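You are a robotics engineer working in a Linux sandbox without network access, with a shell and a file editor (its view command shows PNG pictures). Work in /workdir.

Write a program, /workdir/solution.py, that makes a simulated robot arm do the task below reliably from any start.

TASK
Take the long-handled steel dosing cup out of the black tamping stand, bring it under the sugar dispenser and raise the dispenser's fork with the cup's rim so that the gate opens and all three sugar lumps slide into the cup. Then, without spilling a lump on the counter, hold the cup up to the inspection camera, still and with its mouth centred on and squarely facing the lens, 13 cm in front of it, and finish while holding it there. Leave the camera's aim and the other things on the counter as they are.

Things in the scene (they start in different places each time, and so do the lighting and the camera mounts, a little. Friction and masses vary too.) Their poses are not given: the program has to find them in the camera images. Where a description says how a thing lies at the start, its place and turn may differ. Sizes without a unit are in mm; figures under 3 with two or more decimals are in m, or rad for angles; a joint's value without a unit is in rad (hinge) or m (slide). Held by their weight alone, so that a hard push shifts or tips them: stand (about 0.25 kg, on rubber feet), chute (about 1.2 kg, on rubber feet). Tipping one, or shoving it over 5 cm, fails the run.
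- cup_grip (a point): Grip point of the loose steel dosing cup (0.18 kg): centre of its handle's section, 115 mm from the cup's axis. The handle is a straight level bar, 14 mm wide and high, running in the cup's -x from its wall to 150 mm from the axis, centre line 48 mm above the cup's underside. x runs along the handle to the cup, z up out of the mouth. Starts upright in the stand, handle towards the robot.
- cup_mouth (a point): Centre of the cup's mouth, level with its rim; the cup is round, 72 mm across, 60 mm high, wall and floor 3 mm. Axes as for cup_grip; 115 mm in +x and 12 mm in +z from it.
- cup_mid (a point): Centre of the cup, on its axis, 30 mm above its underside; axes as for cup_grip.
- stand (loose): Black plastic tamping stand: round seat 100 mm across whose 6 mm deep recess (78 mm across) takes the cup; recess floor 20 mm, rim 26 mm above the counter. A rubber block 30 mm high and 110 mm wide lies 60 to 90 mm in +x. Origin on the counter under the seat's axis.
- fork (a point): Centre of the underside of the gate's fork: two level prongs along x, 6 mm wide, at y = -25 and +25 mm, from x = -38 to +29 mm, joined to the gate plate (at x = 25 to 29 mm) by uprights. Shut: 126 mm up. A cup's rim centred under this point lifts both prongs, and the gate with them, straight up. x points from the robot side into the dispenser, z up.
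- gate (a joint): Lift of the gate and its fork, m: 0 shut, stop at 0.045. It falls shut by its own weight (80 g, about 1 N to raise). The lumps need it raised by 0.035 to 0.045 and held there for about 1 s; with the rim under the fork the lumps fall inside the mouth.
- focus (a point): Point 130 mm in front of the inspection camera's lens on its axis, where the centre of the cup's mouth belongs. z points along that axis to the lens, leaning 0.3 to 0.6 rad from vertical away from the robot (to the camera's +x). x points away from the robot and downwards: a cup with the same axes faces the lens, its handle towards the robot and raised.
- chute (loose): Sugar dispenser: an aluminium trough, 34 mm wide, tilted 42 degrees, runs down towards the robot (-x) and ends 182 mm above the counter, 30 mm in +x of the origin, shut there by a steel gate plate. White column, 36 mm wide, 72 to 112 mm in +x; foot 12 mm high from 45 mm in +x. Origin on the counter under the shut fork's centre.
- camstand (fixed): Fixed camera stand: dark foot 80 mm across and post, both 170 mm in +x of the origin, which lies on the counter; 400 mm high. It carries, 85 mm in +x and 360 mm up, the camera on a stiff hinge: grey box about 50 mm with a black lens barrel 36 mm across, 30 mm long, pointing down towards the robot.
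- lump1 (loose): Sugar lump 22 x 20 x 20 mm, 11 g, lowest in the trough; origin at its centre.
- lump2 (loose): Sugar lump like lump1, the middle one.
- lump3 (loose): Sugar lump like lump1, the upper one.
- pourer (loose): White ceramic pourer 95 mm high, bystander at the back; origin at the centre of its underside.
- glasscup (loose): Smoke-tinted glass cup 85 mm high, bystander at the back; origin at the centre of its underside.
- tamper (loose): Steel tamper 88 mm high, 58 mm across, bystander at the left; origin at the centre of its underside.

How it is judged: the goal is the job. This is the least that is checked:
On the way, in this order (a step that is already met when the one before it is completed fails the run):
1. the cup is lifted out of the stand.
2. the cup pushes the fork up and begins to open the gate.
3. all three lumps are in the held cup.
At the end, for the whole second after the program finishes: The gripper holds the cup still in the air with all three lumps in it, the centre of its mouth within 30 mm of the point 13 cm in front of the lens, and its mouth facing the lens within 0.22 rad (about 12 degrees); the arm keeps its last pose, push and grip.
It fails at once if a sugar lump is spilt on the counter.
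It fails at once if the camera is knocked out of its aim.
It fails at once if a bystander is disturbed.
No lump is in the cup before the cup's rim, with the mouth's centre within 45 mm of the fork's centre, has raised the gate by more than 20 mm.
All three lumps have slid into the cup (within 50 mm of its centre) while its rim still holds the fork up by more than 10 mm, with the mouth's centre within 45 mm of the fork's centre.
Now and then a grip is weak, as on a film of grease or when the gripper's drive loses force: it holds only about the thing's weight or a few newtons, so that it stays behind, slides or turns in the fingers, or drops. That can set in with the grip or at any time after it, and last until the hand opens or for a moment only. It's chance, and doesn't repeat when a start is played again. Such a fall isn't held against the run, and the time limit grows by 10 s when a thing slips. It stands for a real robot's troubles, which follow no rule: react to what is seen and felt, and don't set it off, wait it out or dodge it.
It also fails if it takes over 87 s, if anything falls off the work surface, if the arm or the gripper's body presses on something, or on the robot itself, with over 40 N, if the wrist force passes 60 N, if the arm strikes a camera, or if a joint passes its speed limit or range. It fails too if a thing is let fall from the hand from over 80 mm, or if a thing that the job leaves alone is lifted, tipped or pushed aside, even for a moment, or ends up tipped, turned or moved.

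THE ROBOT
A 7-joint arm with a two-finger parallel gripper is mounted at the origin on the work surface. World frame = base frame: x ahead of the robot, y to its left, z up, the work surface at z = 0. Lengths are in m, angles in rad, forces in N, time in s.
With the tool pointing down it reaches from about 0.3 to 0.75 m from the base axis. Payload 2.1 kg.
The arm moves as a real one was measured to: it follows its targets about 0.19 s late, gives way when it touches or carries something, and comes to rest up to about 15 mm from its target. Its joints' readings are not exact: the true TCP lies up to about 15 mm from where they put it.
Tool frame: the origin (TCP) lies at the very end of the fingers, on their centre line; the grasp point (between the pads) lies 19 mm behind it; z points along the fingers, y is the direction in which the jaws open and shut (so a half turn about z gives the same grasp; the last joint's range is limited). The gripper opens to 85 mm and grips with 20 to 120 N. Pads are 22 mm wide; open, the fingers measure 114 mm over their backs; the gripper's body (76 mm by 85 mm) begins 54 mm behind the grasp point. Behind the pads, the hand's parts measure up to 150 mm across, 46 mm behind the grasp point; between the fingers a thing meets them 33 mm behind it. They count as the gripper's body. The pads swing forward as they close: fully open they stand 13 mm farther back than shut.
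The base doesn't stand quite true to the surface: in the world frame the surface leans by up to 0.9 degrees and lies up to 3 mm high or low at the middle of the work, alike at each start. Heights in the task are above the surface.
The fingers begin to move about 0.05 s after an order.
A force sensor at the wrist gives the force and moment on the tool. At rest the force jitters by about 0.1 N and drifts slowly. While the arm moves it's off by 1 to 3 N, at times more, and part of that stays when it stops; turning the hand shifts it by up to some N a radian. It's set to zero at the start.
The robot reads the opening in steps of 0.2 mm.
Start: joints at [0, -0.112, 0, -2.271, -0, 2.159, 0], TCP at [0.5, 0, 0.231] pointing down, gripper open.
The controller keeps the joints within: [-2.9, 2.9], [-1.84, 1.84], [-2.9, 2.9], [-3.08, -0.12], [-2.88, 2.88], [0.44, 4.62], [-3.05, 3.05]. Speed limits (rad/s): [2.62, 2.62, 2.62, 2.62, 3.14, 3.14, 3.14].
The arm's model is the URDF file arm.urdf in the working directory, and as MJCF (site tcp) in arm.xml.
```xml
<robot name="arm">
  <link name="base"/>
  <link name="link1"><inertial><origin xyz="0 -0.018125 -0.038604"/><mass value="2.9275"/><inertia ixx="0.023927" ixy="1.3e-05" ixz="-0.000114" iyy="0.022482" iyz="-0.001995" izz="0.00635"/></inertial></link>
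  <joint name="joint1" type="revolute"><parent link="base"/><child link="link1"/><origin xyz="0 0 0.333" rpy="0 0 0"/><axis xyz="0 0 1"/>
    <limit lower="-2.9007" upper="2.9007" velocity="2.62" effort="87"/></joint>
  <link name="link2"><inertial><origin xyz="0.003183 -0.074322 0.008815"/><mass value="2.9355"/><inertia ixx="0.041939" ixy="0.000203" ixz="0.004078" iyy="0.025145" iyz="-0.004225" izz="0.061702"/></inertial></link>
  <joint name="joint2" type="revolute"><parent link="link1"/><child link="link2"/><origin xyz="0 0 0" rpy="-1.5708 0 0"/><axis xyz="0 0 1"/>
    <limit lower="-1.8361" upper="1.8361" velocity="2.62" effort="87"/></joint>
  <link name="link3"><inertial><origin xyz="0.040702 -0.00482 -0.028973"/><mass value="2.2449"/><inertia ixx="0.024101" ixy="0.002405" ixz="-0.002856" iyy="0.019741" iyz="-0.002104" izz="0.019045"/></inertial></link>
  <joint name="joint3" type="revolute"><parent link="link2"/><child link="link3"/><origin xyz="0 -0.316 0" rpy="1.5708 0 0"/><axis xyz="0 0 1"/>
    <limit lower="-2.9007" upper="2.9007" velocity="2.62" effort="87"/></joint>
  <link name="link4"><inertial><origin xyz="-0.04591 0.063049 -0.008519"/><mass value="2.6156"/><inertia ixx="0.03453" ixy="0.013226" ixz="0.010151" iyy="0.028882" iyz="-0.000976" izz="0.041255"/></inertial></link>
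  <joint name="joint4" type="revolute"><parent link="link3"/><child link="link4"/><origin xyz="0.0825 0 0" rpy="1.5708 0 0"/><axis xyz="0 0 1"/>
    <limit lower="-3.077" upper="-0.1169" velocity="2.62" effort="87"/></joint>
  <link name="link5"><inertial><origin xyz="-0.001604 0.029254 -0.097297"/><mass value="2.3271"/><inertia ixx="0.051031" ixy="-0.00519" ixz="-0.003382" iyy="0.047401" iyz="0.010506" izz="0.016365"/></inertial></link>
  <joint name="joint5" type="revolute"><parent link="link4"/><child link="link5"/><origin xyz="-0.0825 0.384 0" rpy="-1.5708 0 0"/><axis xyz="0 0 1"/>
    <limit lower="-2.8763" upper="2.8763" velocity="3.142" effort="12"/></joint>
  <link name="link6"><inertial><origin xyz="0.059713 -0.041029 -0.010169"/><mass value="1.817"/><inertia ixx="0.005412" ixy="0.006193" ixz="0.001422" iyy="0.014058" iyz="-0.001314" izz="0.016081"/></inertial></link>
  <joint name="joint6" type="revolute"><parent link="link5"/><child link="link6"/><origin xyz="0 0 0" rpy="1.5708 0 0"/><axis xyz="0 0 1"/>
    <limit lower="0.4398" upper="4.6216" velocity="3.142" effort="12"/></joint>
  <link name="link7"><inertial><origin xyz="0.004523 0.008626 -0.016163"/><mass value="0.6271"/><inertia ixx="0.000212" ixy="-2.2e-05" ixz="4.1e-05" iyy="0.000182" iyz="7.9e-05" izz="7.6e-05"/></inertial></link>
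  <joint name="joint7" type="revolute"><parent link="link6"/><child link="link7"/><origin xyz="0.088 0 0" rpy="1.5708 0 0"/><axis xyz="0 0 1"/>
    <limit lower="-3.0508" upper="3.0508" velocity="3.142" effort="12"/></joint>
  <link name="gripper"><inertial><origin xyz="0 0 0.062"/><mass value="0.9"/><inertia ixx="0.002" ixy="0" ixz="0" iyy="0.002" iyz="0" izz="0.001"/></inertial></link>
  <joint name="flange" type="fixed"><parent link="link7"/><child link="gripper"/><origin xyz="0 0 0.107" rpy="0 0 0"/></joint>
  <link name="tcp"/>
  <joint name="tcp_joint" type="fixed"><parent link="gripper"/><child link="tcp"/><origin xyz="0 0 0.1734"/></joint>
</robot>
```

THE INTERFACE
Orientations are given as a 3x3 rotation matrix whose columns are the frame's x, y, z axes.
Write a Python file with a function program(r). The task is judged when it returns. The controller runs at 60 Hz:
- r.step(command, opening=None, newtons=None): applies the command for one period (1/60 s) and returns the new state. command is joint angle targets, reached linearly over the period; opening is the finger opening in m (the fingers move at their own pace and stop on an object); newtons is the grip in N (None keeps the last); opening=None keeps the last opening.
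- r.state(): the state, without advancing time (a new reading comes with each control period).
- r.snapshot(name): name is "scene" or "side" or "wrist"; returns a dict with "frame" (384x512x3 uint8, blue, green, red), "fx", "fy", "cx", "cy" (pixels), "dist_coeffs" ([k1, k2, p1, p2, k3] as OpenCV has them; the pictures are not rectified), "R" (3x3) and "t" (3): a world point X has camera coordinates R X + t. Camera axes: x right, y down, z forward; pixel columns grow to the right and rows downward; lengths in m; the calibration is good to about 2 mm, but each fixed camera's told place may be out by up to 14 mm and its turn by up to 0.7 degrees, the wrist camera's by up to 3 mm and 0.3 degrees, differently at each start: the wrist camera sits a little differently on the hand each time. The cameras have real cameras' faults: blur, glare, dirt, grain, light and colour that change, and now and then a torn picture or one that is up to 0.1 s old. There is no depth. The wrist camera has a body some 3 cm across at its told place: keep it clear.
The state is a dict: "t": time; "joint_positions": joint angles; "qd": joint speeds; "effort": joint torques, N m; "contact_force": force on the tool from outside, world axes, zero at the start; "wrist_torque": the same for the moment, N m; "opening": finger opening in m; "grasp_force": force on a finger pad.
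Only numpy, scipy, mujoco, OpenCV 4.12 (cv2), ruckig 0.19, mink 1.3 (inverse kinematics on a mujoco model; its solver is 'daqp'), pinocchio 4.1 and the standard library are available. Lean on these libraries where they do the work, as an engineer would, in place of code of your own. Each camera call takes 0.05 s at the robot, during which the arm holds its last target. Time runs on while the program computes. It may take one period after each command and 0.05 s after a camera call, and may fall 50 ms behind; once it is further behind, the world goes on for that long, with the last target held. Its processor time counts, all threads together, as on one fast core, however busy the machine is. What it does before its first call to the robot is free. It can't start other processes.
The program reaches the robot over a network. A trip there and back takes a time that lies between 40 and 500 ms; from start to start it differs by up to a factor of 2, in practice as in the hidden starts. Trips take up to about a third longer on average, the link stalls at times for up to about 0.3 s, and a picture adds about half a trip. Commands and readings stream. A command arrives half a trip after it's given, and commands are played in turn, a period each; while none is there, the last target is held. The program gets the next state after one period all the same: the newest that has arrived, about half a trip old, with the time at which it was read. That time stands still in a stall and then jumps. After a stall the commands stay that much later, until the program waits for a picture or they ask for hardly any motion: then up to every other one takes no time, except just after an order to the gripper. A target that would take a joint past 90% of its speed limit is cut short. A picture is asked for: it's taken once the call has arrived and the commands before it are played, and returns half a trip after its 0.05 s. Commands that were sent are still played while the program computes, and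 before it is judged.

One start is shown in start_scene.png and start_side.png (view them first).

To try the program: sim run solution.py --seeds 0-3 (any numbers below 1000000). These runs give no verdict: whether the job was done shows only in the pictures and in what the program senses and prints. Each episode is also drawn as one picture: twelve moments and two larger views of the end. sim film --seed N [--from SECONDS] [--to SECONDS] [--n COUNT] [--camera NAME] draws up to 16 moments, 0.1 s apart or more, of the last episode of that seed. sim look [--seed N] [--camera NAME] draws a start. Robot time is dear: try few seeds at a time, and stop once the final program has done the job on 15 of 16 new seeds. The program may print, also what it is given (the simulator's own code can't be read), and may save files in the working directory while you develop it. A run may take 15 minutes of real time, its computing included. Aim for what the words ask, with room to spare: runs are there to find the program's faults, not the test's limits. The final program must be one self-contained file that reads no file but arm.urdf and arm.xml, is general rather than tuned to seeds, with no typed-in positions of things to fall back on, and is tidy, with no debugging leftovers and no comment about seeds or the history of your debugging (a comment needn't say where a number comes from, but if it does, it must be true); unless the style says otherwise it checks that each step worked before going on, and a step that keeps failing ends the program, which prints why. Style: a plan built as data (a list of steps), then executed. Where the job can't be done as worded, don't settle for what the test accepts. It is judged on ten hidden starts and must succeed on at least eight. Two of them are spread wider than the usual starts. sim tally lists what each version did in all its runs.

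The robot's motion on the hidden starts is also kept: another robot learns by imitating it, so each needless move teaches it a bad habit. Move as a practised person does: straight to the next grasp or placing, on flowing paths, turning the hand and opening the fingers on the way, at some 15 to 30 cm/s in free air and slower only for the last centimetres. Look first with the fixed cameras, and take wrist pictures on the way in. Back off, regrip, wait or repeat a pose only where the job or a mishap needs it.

View /workdir/start_scene.png

View /workdir/start_side.png

```bash
cd /workdir; ls -la; cat arm.xml; sim --help; nproc; python -V
```

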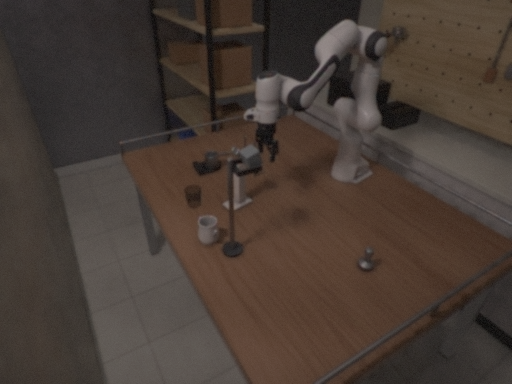

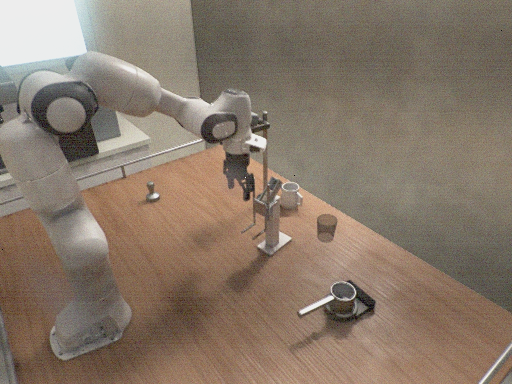

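```text
total 652
drwxr-xr-x  3 agent agent   4096 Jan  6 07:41 .
drwxr-xr-x 23 root  root    4096 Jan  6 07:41 ..
-rw-r--r--  1 agent agent   3548 Jan  1  1970 arm.urdf
-rw-r--r--  1 agent agent   2518 Jan  1  1970 arm.xml
drwxr-xr-x  2 agent agent   4096 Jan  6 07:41 pics
-rw-r--r--  1 agent agent 256926 Jan  1  1970 start_scene.png
-rw-r--r--  1 agent agent 388575 Jan  1  1970 start_side.png
<mujoco model="arm">
  <compiler angle="radian" eulerseq="XYZ"/>
  <worldbody>
    <body name="link1" pos="0 0 0.333" euler="0 0 0">
      <joint name="joint1" axis="0 0 1" range="-2.9007 2.9007" armature="0.175"/>
      <inertial pos="0 -0.018125 -0.038604" mass="2.9275" fullinertia="0.023927 0.022482 0.00635 1.3e-05 -0.000114 -0.001995"/>
      <body name="link2" pos="0 0 0" euler="-1.5708 0 0">
        <joint name="joint2" axis="0 0 1" range="-1.8361 1.8361" armature="0.14"/>
        <inertial pos="0.003183 -0.074322 0.008815" mass="2.9355" fullinertia="0.041939 0.025145 0.061702 0.000203 0.004078 -0.004225"/>
        <body name="link3" pos="0 -0.316 0" euler="1.5708 0 0">
          <joint name="joint3" axis="0 0 1" range="-2.9007 2.9007" armature="0.111"/>
          <inertial pos="0.040702 -0.00482 -0.028973" mass="2.2449" fullinertia="0.024101 0.019741 0.019045 0.002405 -0.002856 -0.002104"/>
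          <body name="link4" pos="0.0825 0 0" euler="1.5708 0 0">
            <joint name="joint4" axis="0 0 1" range="-3.077 -0.1169" armature="0.136"/>
            <inertial pos="-0.04591 0.063049 -0.008519" mass="2.6156" fullinertia="0.03453 0.028882 0.041255 0.013226 0.010151 -0.000976"/>
            <body name="link5" pos="-0.0825 0.384 0" euler="-1.5708 0 0">
              <joint name="joint5" axis="0 0 1" range="-2.8763 2.8763" armature="0.0451"/>
              <inertial pos="-0.001604 0.029254 -0.097297" mass="2.3271" fullinertia="0.051031 0.047401 0.016365 -0.00519 -0.003382 0.010506"/>
              <body name="link6" pos="0 0 0" euler="1.5708 0 0">
                <joint name="joint6" axis="0 0 1" range="0.4398 4.6216" armature="0.0313"/>
                <inertial pos="0.059713 -0.041029 -0.010169" mass="1.817" fullinertia="0.005412 0.014058 0.016081 0.006193 0.001422 -0.001314"/>
                <body name="link7" pos="0.088 0 0" euler="1.5708 0 0">
                  <joint name="joint7" axis="0 0 1" range="-3.0508 3.0508" armature="0.0281"/>
                  <inertial pos="0.004523 0.008626 -0.016163" mass="0.6271" fullinertia="0.000212 0.000182 7.6e-05 -2.2e-05 4.1e-05 7.9e-05"/>
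                  <body name="gripper" pos="0 0 0.107" euler="0 0 0">
                    <inertial pos="0 0 0.062" mass="0.9" diaginertia="0.002 0.002 0.001"/>
                    <site name="tcp" pos="0 0 0.1734"/>
                  </body>
                </body>
              </body>
            </body>
          </body>
        </body>
      </body>
    </body>
  </worldbody>
</mujoco>usage: sim [-h] {run,look,film,tally} ...

positional arguments:
  {run,look,film,tally}

options:
  -h, --help            show this help message and exit
4
Python 3.13.15
```

```bash
cd /workdir; for c in run look film tally; do sim $c --help; done; ls pics; sim tally; pip list 2>/dev/null
```

```bash
cd /workdir; time sim look --seed 1; ls -la pics
```

```text
usage: sim run [-h] [--seeds SEEDS] [--film] program

positional arguments:
  program

options:
  -h, --help     show this help message and exit
  --seeds SEEDS
  --film
usage: sim look [-h] [--seed SEED] [--camera CAMERA]

options:
  -h, --help       show this help message and exit
  --seed SEED
  --camera CAMERA
usage: sim film [-h] [--seed SEED] [--from START] [--to STOP] [--n N]
                [--camera CAMERA]

options:
  -h, --help       show this help message and exit
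  --seed SEED
  --from START
  --to STOP
  --n N
  --camera CAMERA
usage: sim tally [-h] [program]

positional arguments:
  program

options:
  -h, --help  show this help message and exit
no runs yet
```

```text
picture: /workdir/pics/look_1.png
total 268
drwxr-xr-x 2 agent agent   4096 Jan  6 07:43 .
drwxr-xr-x 3 agent agent   4096 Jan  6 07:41 ..
-rw-r--r-- 1 agent agent 263035 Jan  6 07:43 look_1.png

real	0m3.455s
user	0m0.038s
sys	0m0.000s
```

View /workdir/pics/look_1.png

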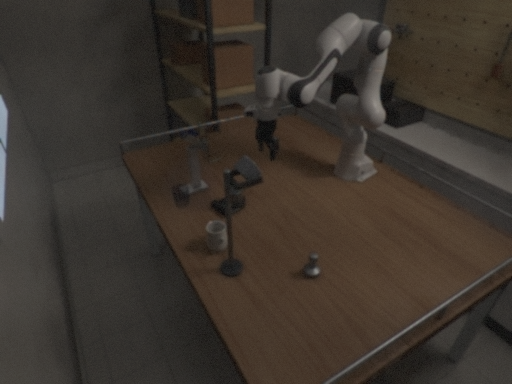

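```bash
cd /workdir; mkdir -p dev data; cat > dev/cap0.py <<'E'
import pickle, time, os, numpy as np
def program(r):
    out=[]
    s=r.state(); print(s)
    for k in range(3):
        for n in ("scene","side","wrist"):
            p=r.snapshot(n); out.append((n,p,r.state())); 
            print(n, r.state()['t'])
    i=0
    while os.path.exists(f"data/c0_{i}.pkl"): i+=1
    pickle.dump(out,open(f"data/c0_{i}.pkl","wb"))
    for n,p,s in out[:3]: print(n,{k:v for k,v in p.items() if k!='frame'})
    print("saved",i)
E
time sim run dev/cap0.py --seeds 0-1; ls data pics
```

```text
seed 0: ran (3.31 s)
  peaks (forces smoothed over 0.04 s; joint_speed as a share of its limit): {'wrist_N': 0.05, 'joint_speed': 0.0}
  printed:
    {'t': 0.0, 'joint_positions': array([-1.52459625e-05, -1.11928321e-01,  2.95093945e-05, -2.26984785e+00,
           -1.71367233e-07,  2.15920615e+00,  2.90816885e-05]), 'qd': array([-1.29908748e-03, -5.54996388e-04, -1.05503671e-03,  1.20473970e-04,
            7.26367676e-04,  1.68909430e-03, -3.58082875e-06]), 'effort': array([-1.71611534e-01, -2.66530732e+01, -2.40702216e-01,  2.26127811e+01,
            6.57004336e-01,  2.32300778e+00,  7.87239627e-03]), 'contact_force': array([0., 0., 0.]), 'wrist_torque': array([-0.00248049, -0.00160448, -0.00373106]), 'grasp_force': 0.0, 'opening': 0.08543200000000001}
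    scene 0.1667
    side 0.3917
    wrist 0.6167
    scene 0.825
    side 1.0583
    wrist 1.2833
    scene 1.4917
    side 1.7167
    wrist 1.9583
    scene {'fx': 343.84000000000003, 'fy': 343.68000000000006, 'cx': 256.3, 'cy': 191.82, 'dist_coeffs': array([-0.028 ,  0.0185,  0.    ,  0.    ,  0.    ]), 'R': array([[-0.86719241,  0.497703  ,  0.01640264],
           [ 0.27671859,  0.50901338, -0.81506576],
           [-0.41400984, -0.70227993, -0.57913621]]), 't': array([ 0.46257179, -0.08703499,  1.77271699])}
    side {'fx': 369.11466666666666, 'fy': 369.11466666666666, 'cx': 255.5, 'cy': 191.5, 'dist_coeffs': array([-0.,  0.,  0.,  0.,  0.]), 'R': array([[ 0.81433576, -0.58039123, -0.0018144 ],
           [-0.30980949, -0.43203994, -0.84697082],
           [ 0.49079054,  0.69028074, -0.53163628]]), 't': array([-0.45187133,  0.34637383,  1.08524852])}
    wrist {'fx': 391.672, 'fy': 391.672, 'cx': 253.02800000000002, 'cy': 173.652, 'dist_coeffs': array([0., 0., 0., 0., 0.]), 'R': array([[-4.07594524e-04,  9.99999906e-01,  1.49813317e-04],
           [ 9.56643384e-01,  3.46287772e-04,  2.91261593e-01],
           [ 2.91261513e-01,  2.62034549e-04, -9.56643435e-01]]), 't': array([-0.01186396, -0.51717864,  0.23498758])}
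    saved 1
seed 1: ran (3.27 s)
  peaks (forces smoothed over 0.04 s; joint_speed as a share of its limit): {'wrist_N': 0.05, 'joint_speed': 0.0}
  printed:
    {'t': 0.0, 'joint_positions': array([ 3.45208059e-06, -1.11911185e-01,  3.43331203e-06, -2.26986647e+00,
            5.11060015e-06,  2.15925561e+00, -7.87635921e-06]), 'qd': array([-0.00112219, -0.00010575,  0.0012529 ,  0.00116697,  0.00087822,
            0.00077087,  0.00034299]), 'effort': array([-1.67495986e-01, -2.66224496e+01, -2.25980341e-01,  2.26492350e+01,
            6.84283438e-01,  2.33476939e+00,  7.39291326e-03]), 'contact_force': array([0., 0., 0.]), 'wrist_torque': array([ 0.00368184, -0.00842389,  0.00249229]), 'grasp_force': 0.0, 'opening': 0.08543200000000001}
    scene 0.1583
    side 0.3917
    wrist 0.6083
    scene 0.8417
    side 1.0667
    wrist 1.275
    scene 1.4667
    side 1.6917
    wrist 1.9167
    scene {'fx': 343.84000000000003, 'fy': 343.68000000000006, 'cx': 256.3, 'cy': 191.82, 'dist_coeffs': array([-0.028 ,  0.0185,  0.    ,  0.    ,  0.    ]), 'R': array([[-0.86236795,  0.50619743,  0.00925641],
           [ 0.28358942,  0.49811271, -0.8194271 ],
           [-0.41940263, -0.70402265, -0.57310867]]), 't': array([ 0.47011295, -0.10951943,  1.73802246])}
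    side {'fx': 369.11466666666666, 'fy': 369.11466666666666, 'cx': 255.5, 'cy': 191.5, 'dist_coeffs': array([-0.,  0.,  0.,  0.,  0.]), 'R': array([[ 0.80063049, -0.59852891, -0.02745855],
           [-0.34349985, -0.42097301, -0.83951746],
           [ 0.49091616,  0.68157529, -0.54263842]]), 't': array([-0.43736738,  0.36604484,  1.08666444])}
    wrist {'fx': 391.672, 'fy': 391.672, 'cx': 253.02800000000002, 'cy': 173.652, 'dist_coeffs': array([0., 0., 0., 0., 0.]), 'R': array([[-4.07771740e-04,  9.99999906e-01,  1.49932931e-04],
           [ 9.56643272e-01,  3.46422365e-04,  2.91261961e-01],
           [ 2.91261881e-01,  2.62200727e-04, -9.56643323e-01]]), 't': array([-0.01186696, -0.51717912,  0.23498743])}
    saved 0
2 run
data:
c0_0.pkl
c0_1.pkl

pics:
look_1.png

real	0m8.352s
user	0m0.050s
sys	0m0.005s
```

```bash
cd /workdir; mv data/c0_1.pkl data/s0.pkl; mv data/c0_0.pkl data/s1.pkl; cat > dev/cap0.py <<'E'
import pickle, os, numpy as np
def program(r):
    out=[]
    for k in range(2):
        for n in ("scene","side","wrist"):
            p=r.snapshot(n); out.append((n,p,r.state())); 
    i=int(abs(out[0][1]['t'][0])*1e9)%1000000
    pickle.dump(out,open(f"data/tmp_{i}.pkl","wb"))
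    print("saved",f"data/tmp_{i}.pkl", r.state()['t'])
E
cat > dev/ren.py <<'E'
import sys,re,os
pre=sys.argv[1]; seed=None
for l in sys.stdin:
    print(l,end='')
    m=re.match(r'seed (\d+):',l)
    if m: seed=m.group(1)
    m=re.search(r'saved (data/tmp_\S+)',l)
    if m: os.rename(m.group(1),f'data/{pre}{seed}.pkl')
E
sim run dev/cap0.py --seeds 2-15 | python dev/ren.py s | grep saved
cat > dev/mont.py <<'E'
import pickle,cv2,numpy as np,sys
for ci,c in enumerate(("scene","side","wrist")):
    ims=[]
    for s in range(16):
        d=pickle.load(open(f'data/s{s}.pkl','rb'))
        f=d[ci][1]['frame'].copy(); cv2.putText(f,str(s),(5,25),0,.8,(0,255,0),2); ims.append(f)
    cv2.imwrite(f'pics/m_{c}.png',np.vstack([np.hstack(ims[i*4:i*4+4]) for i in range(4)]))
E
python dev/mont.py
```

View /workdir/pics/m_side.png

View /workdir/pics/m_scene.png

View /workdir/pics/m_wrist.png

```text
    saved data/tmp_1130.pkl 1.3333
    saved data/tmp_832482.pkl 1.6583
    saved data/tmp_508558.pkl 1.5
    saved data/tmp_108650.pkl 1.4167
    saved data/tmp_523136.pkl 1.6167
    saved data/tmp_807348.pkl 1.275
    saved data/tmp_661571.pkl 1.4667
    saved data/tmp_441179.pkl 1.3833
    saved data/tmp_840227.pkl 1.4167
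    saved data/tmp_659302.pkl 1.6333
    saved data/tmp_827839.pkl 1.1167
    saved data/tmp_934137.pkl 1.625
    saved data/tmp_314356.pkl 1.4583
    saved data/tmp_763480.pkl 1.7417
```

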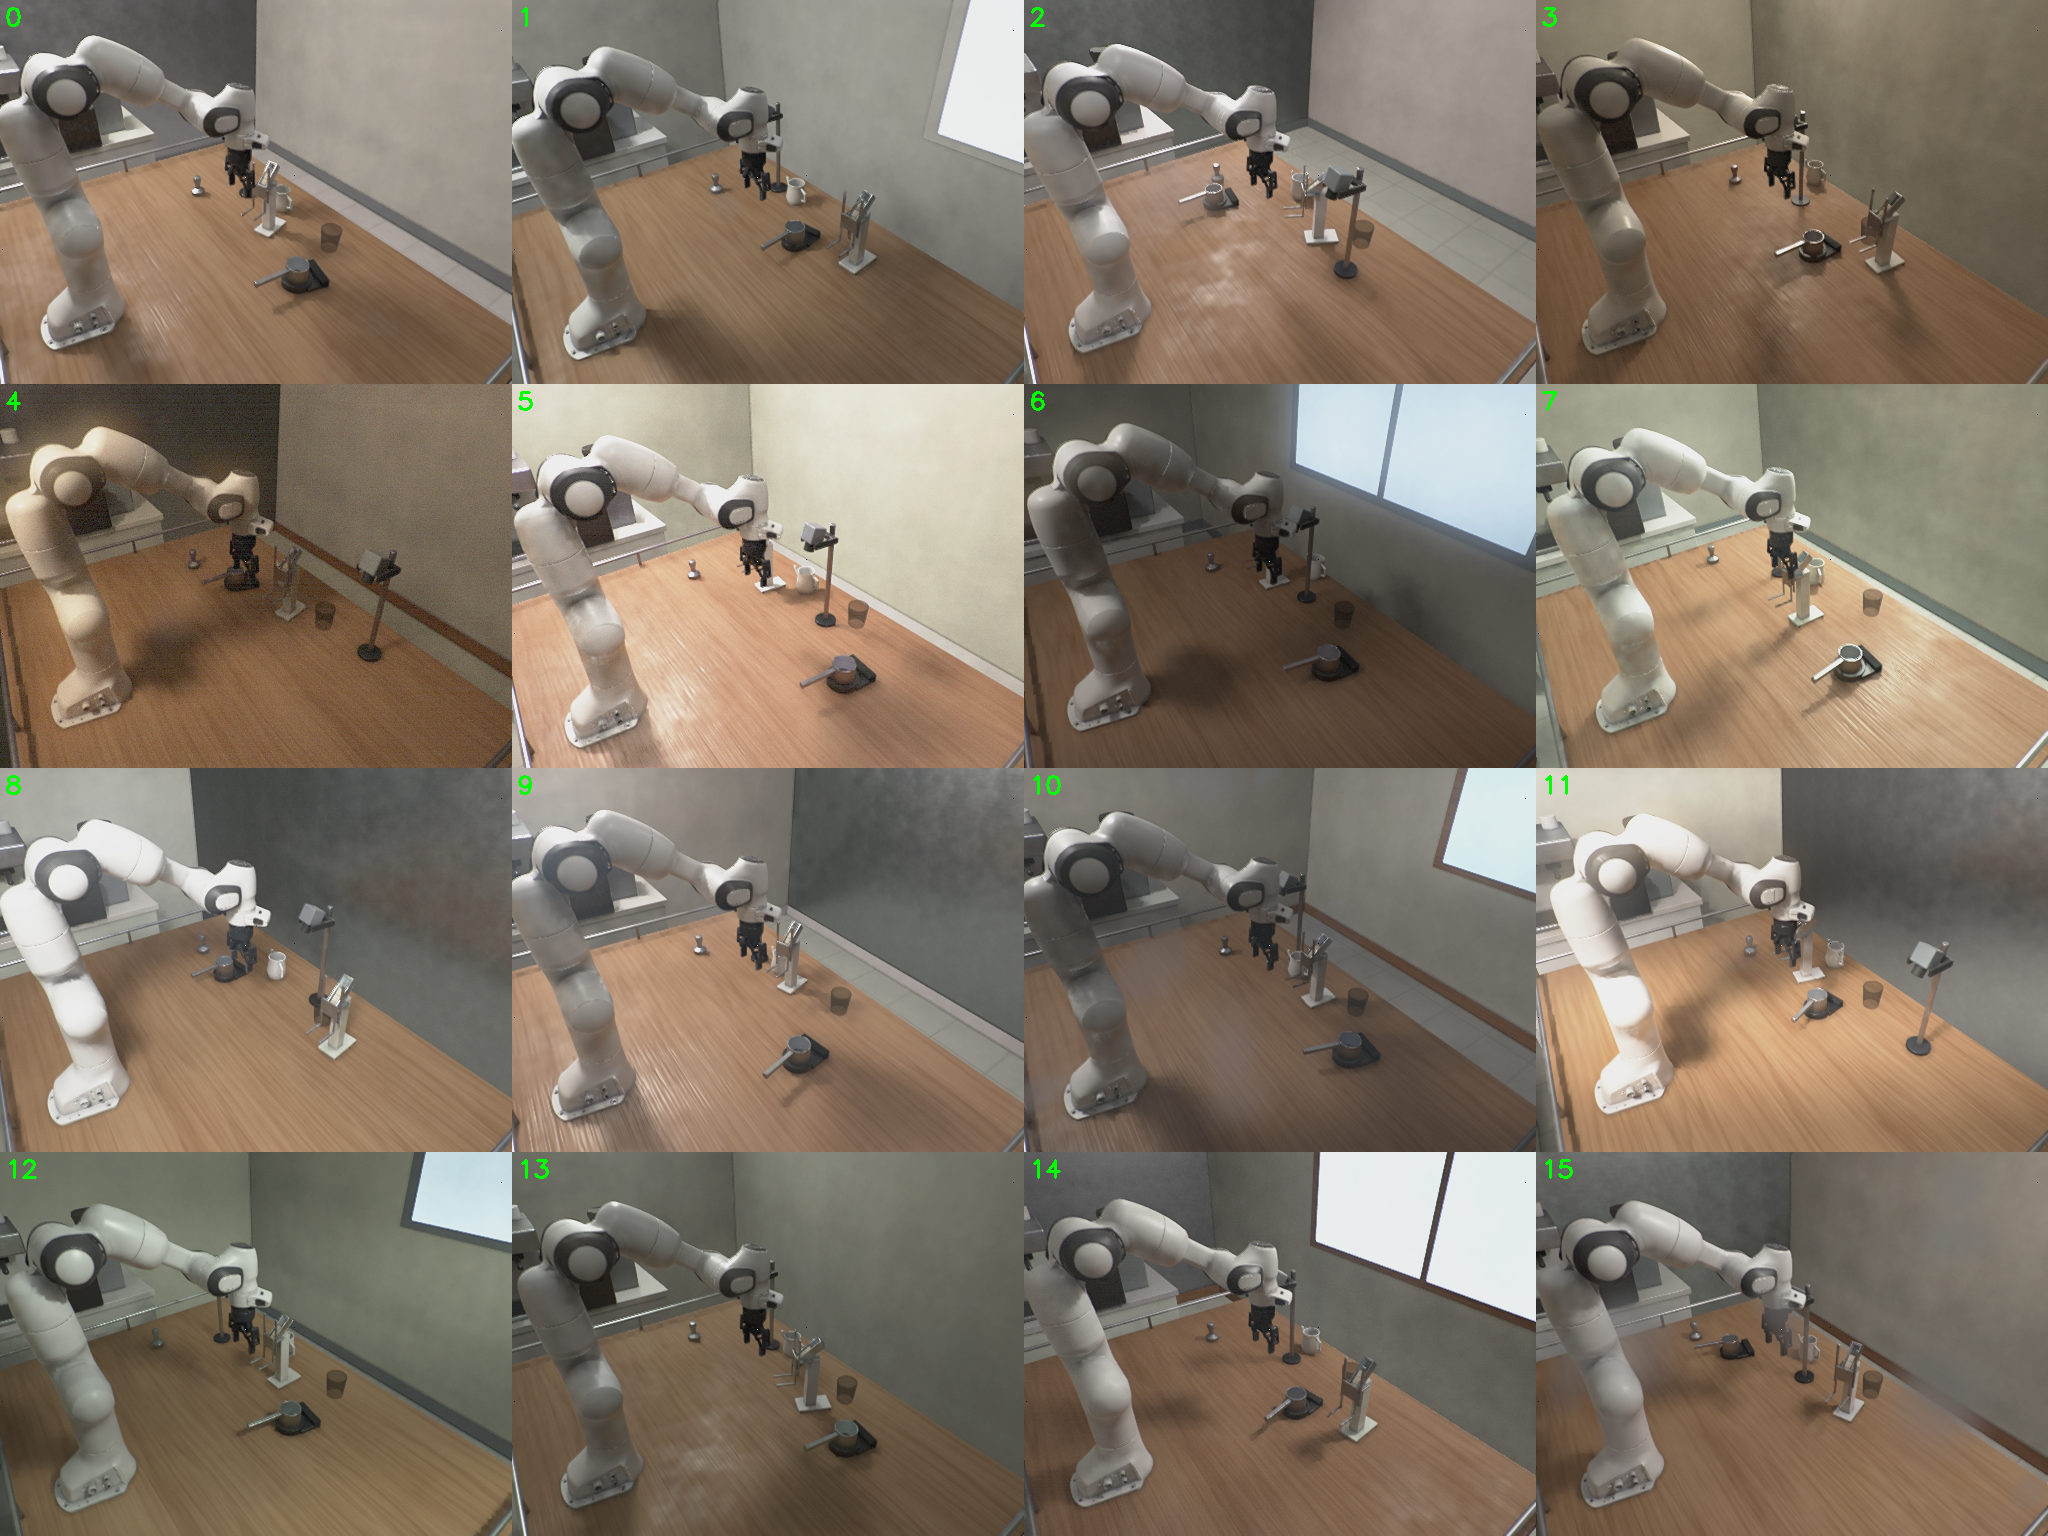

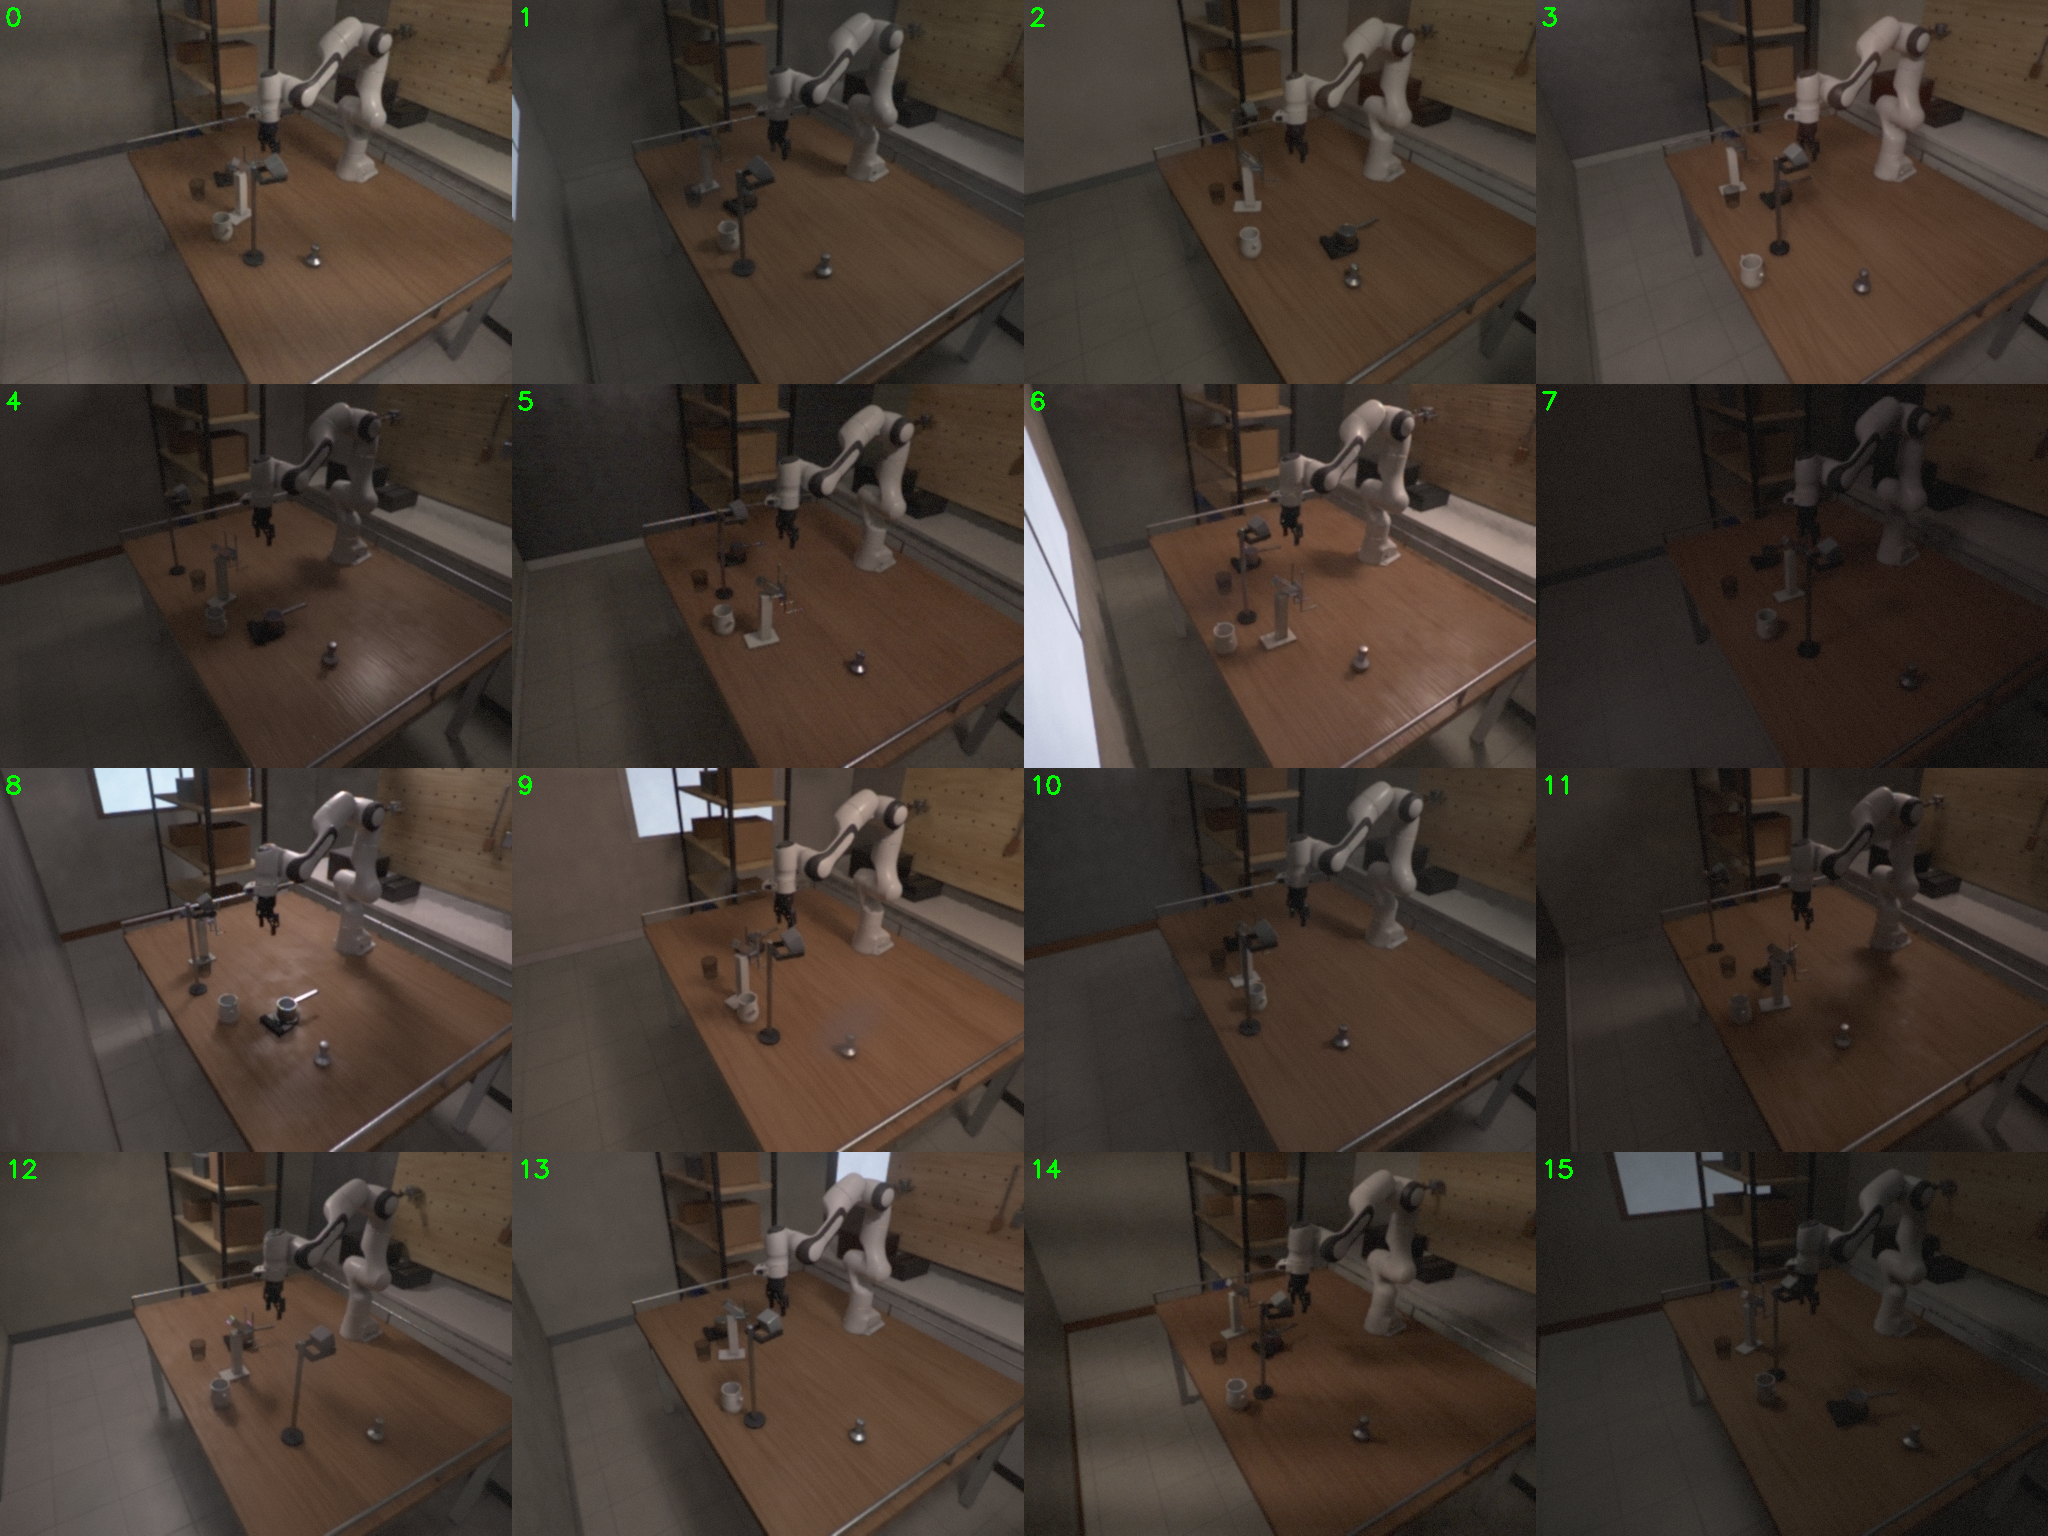

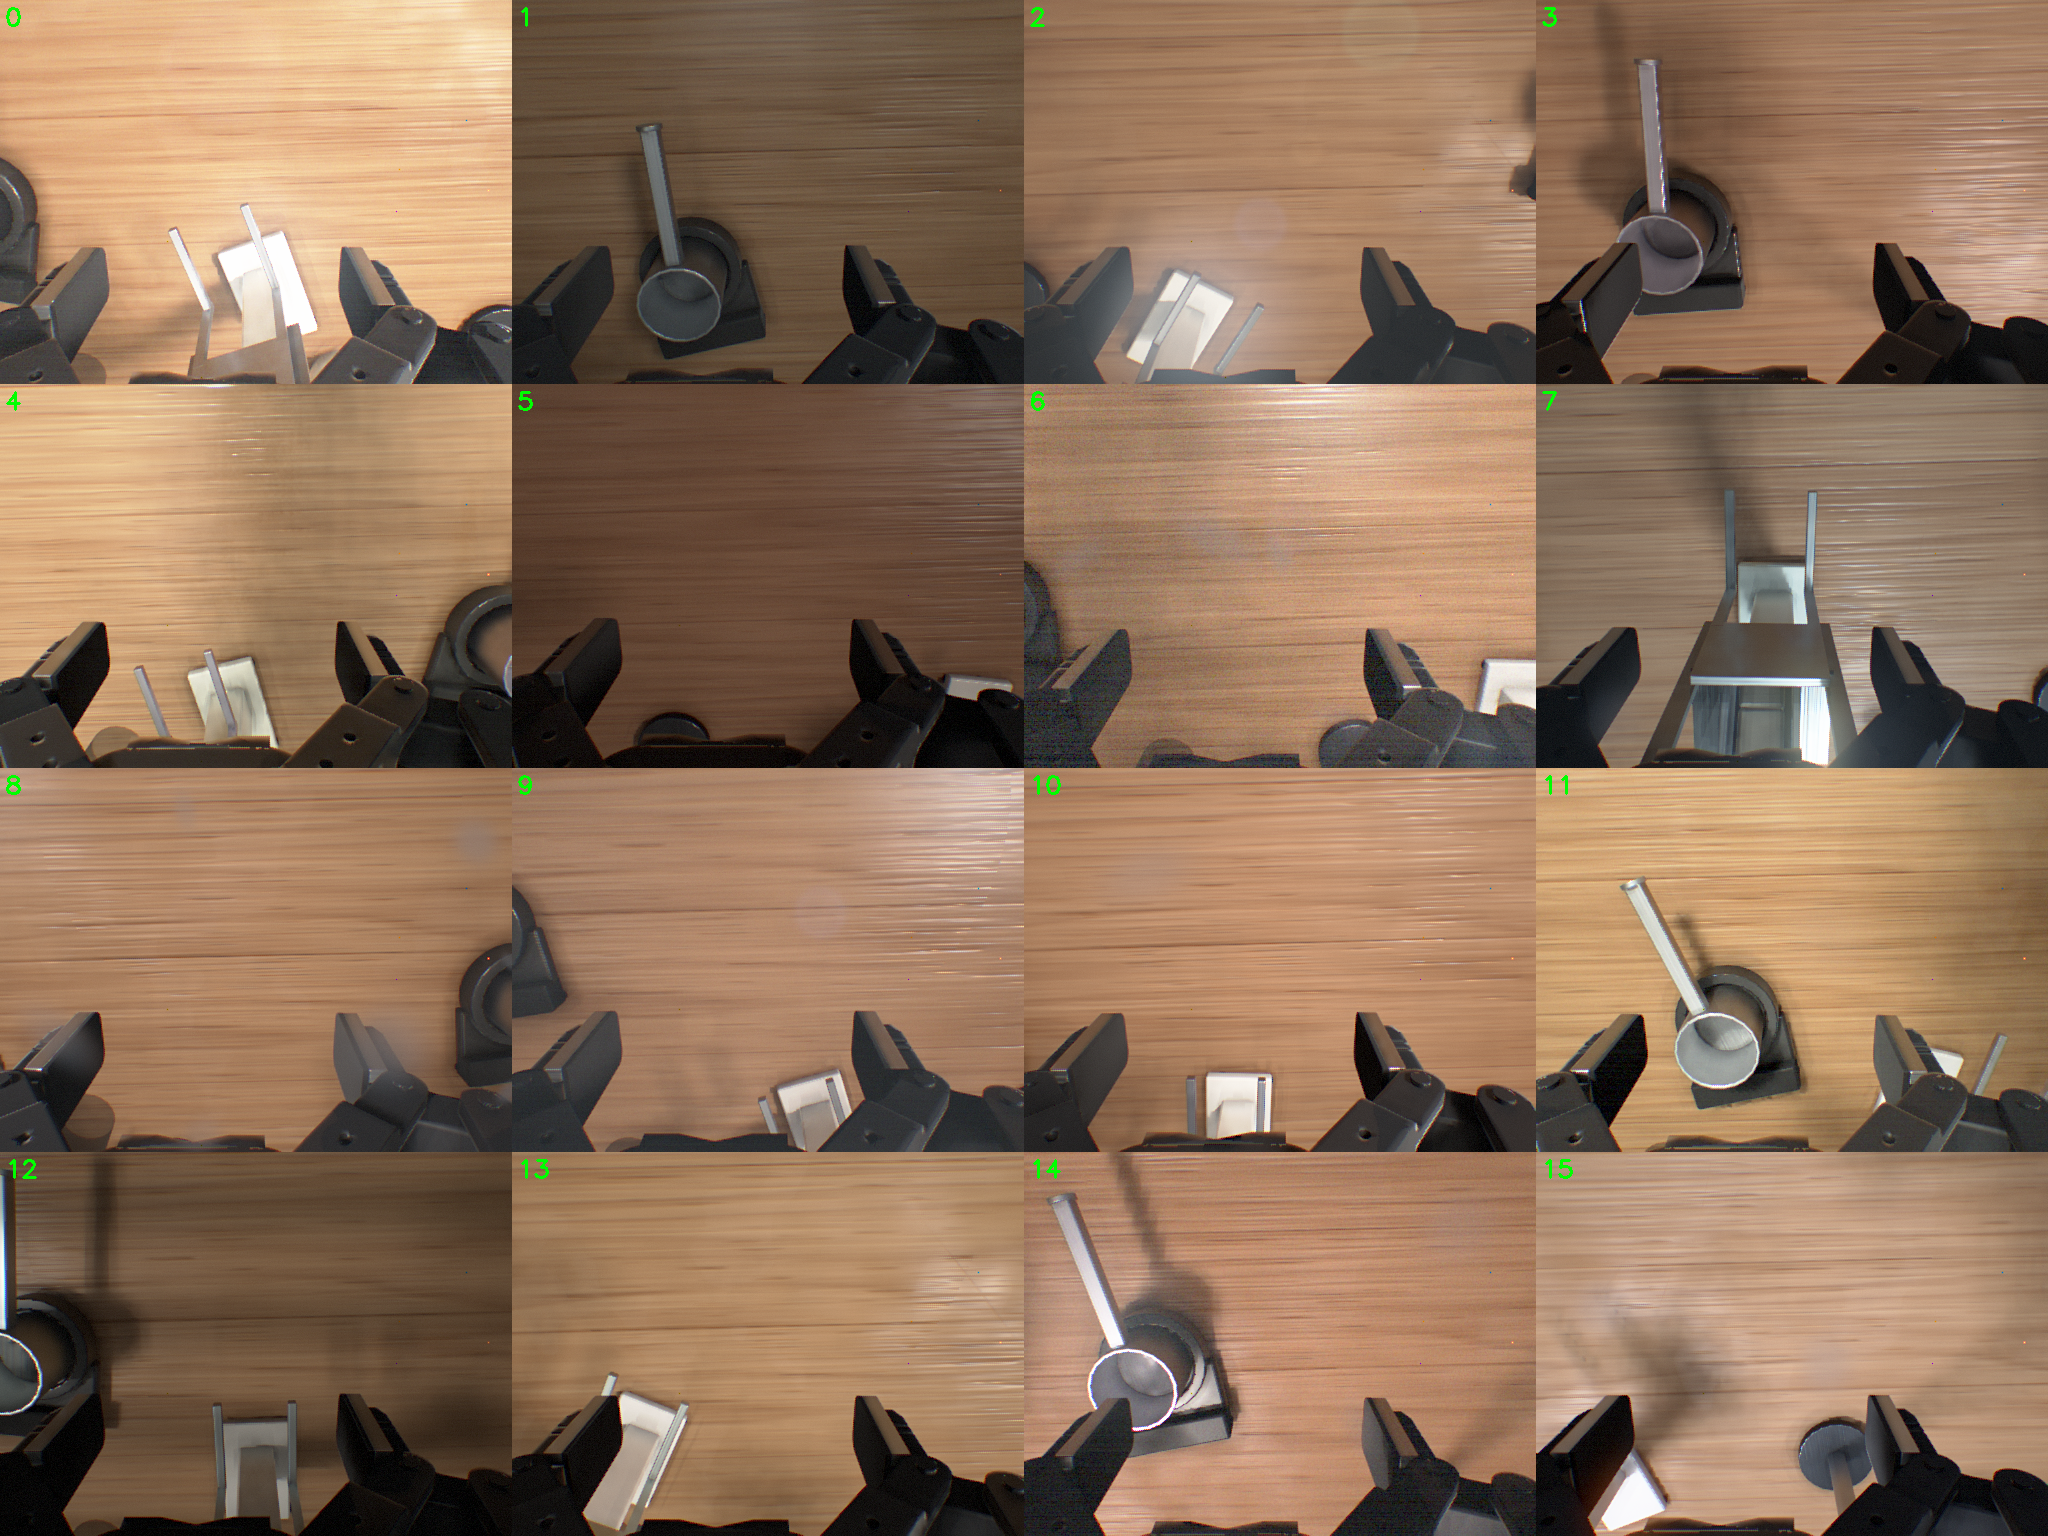

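```bash
cd /workdir; sim look --seed 1 --camera foo; cat > dev/z.py <<'E'
import pickle,cv2,numpy as np,sys
np.set_printoptions(precision=4,suppress=True)
def L(s): return pickle.load(open(f'data/s{s}.pkl','rb'))
for s in range(16):
    d=L(s); print(s,[ -p['R'].T@p['t'] for n,p,_ in d[:3]])
def crop(s,ci,x,y,w=100,h=130,k=5):
    f=L(s)[ci][1]['frame'].astype(np.float32)
    c=f[y-h//2:y+h//2,x-w//2:x+w//2]; c=c/np.percentile(c,99.5)*255
    return cv2.resize(np.clip(c,0,255).astype(np.uint8),None,fx=k,fy=k,interpolation=cv2.INTER_CUBIC)
r1=np.hstack([crop(11,1,392,230),crop(5,1,310,190),crop(3,1,345,230),crop(8,1,330,230)])
r2=np.hstack([crop(12,0,305,235),crop(9,0,260,215),crop(5,0,260,215),crop(7,0,275,215)])
cv2.imwrite('pics/z.png',np.vstack([r1,r2]))
E
python dev/z.py
```

View /workdir/pics/z.png

```text
0 [array([1.1591, 1.059 , 0.9481]), array([-0.0573, -0.8617,  0.8695]), array([0.4263, 0.012 , 0.3754])]
1 [array([1.1654, 1.0402, 0.902 ]), array([-0.0576, -0.8483,  0.885 ]), array([0.4263, 0.012 , 0.3754])]
2 [array([1.1759, 1.0717, 0.926 ]), array([-0.0591, -0.8396,  0.9082]), array([0.4263, 0.012 , 0.3754])]
3 [array([1.1777, 1.0581, 0.9278]), array([-0.078 , -0.8302,  0.8741]), array([0.4263, 0.012 , 0.3754])]
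4 [array([1.1744, 1.0807, 0.9344]), array([-0.0423, -0.8783,  0.8996]), array([0.4263, 0.012 , 0.3754])]
5 [array([1.1693, 1.052 , 0.9306]), array([-0.0789, -0.8525,  0.8948]), array([0.4263, 0.012 , 0.3754])]
6 [array([1.1627, 1.06  , 0.9395]), array([-0.0605, -0.8538,  0.8891]), array([0.4263, 0.012 , 0.3754])]
7 [array([1.1513, 1.0487, 0.904 ]), array([-0.0777, -0.8617,  0.8948]), array([0.4263, 0.012 , 0.3754])]
8 [array([1.1971, 1.0633, 0.9034]), array([-0.045 , -0.8648,  0.9137]), array([0.4263, 0.012 , 0.3754])]
9 [array([1.1618, 1.0706, 0.9171]), array([-0.0457, -0.8427,  0.8896]), array([0.4263, 0.012 , 0.3754])]
10 [array([1.1622, 1.0713, 0.9302]), array([-0.0409, -0.8362,  0.9139]), array([0.4263, 0.012 , 0.3754])]
11 [array([1.1524, 1.0777, 0.9272]), array([-0.0478, -0.8649,  0.9208]), array([0.4263, 0.012 , 0.3754])]
12 [array([1.1642, 1.0714, 0.9361]), array([-0.0771, -0.8384,  0.9083]), array([0.4263, 0.012 , 0.3754])]
13 [array([1.1795, 1.0664, 0.9332]), array([-0.0708, -0.8554,  0.9076]), array([0.4263, 0.012 , 0.3754])]
14 [array([1.1756, 1.0554, 0.9225]), array([-0.0672, -0.8646,  0.8886]), array([0.4263, 0.012 , 0.3754])]
15 [array([1.1584, 1.0359, 0.9109]), array([-0.0631, -0.8459,  0.9015]), array([0.4263, 0.012 , 0.3754])]
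refused: cameras: scene, side, wrist
```

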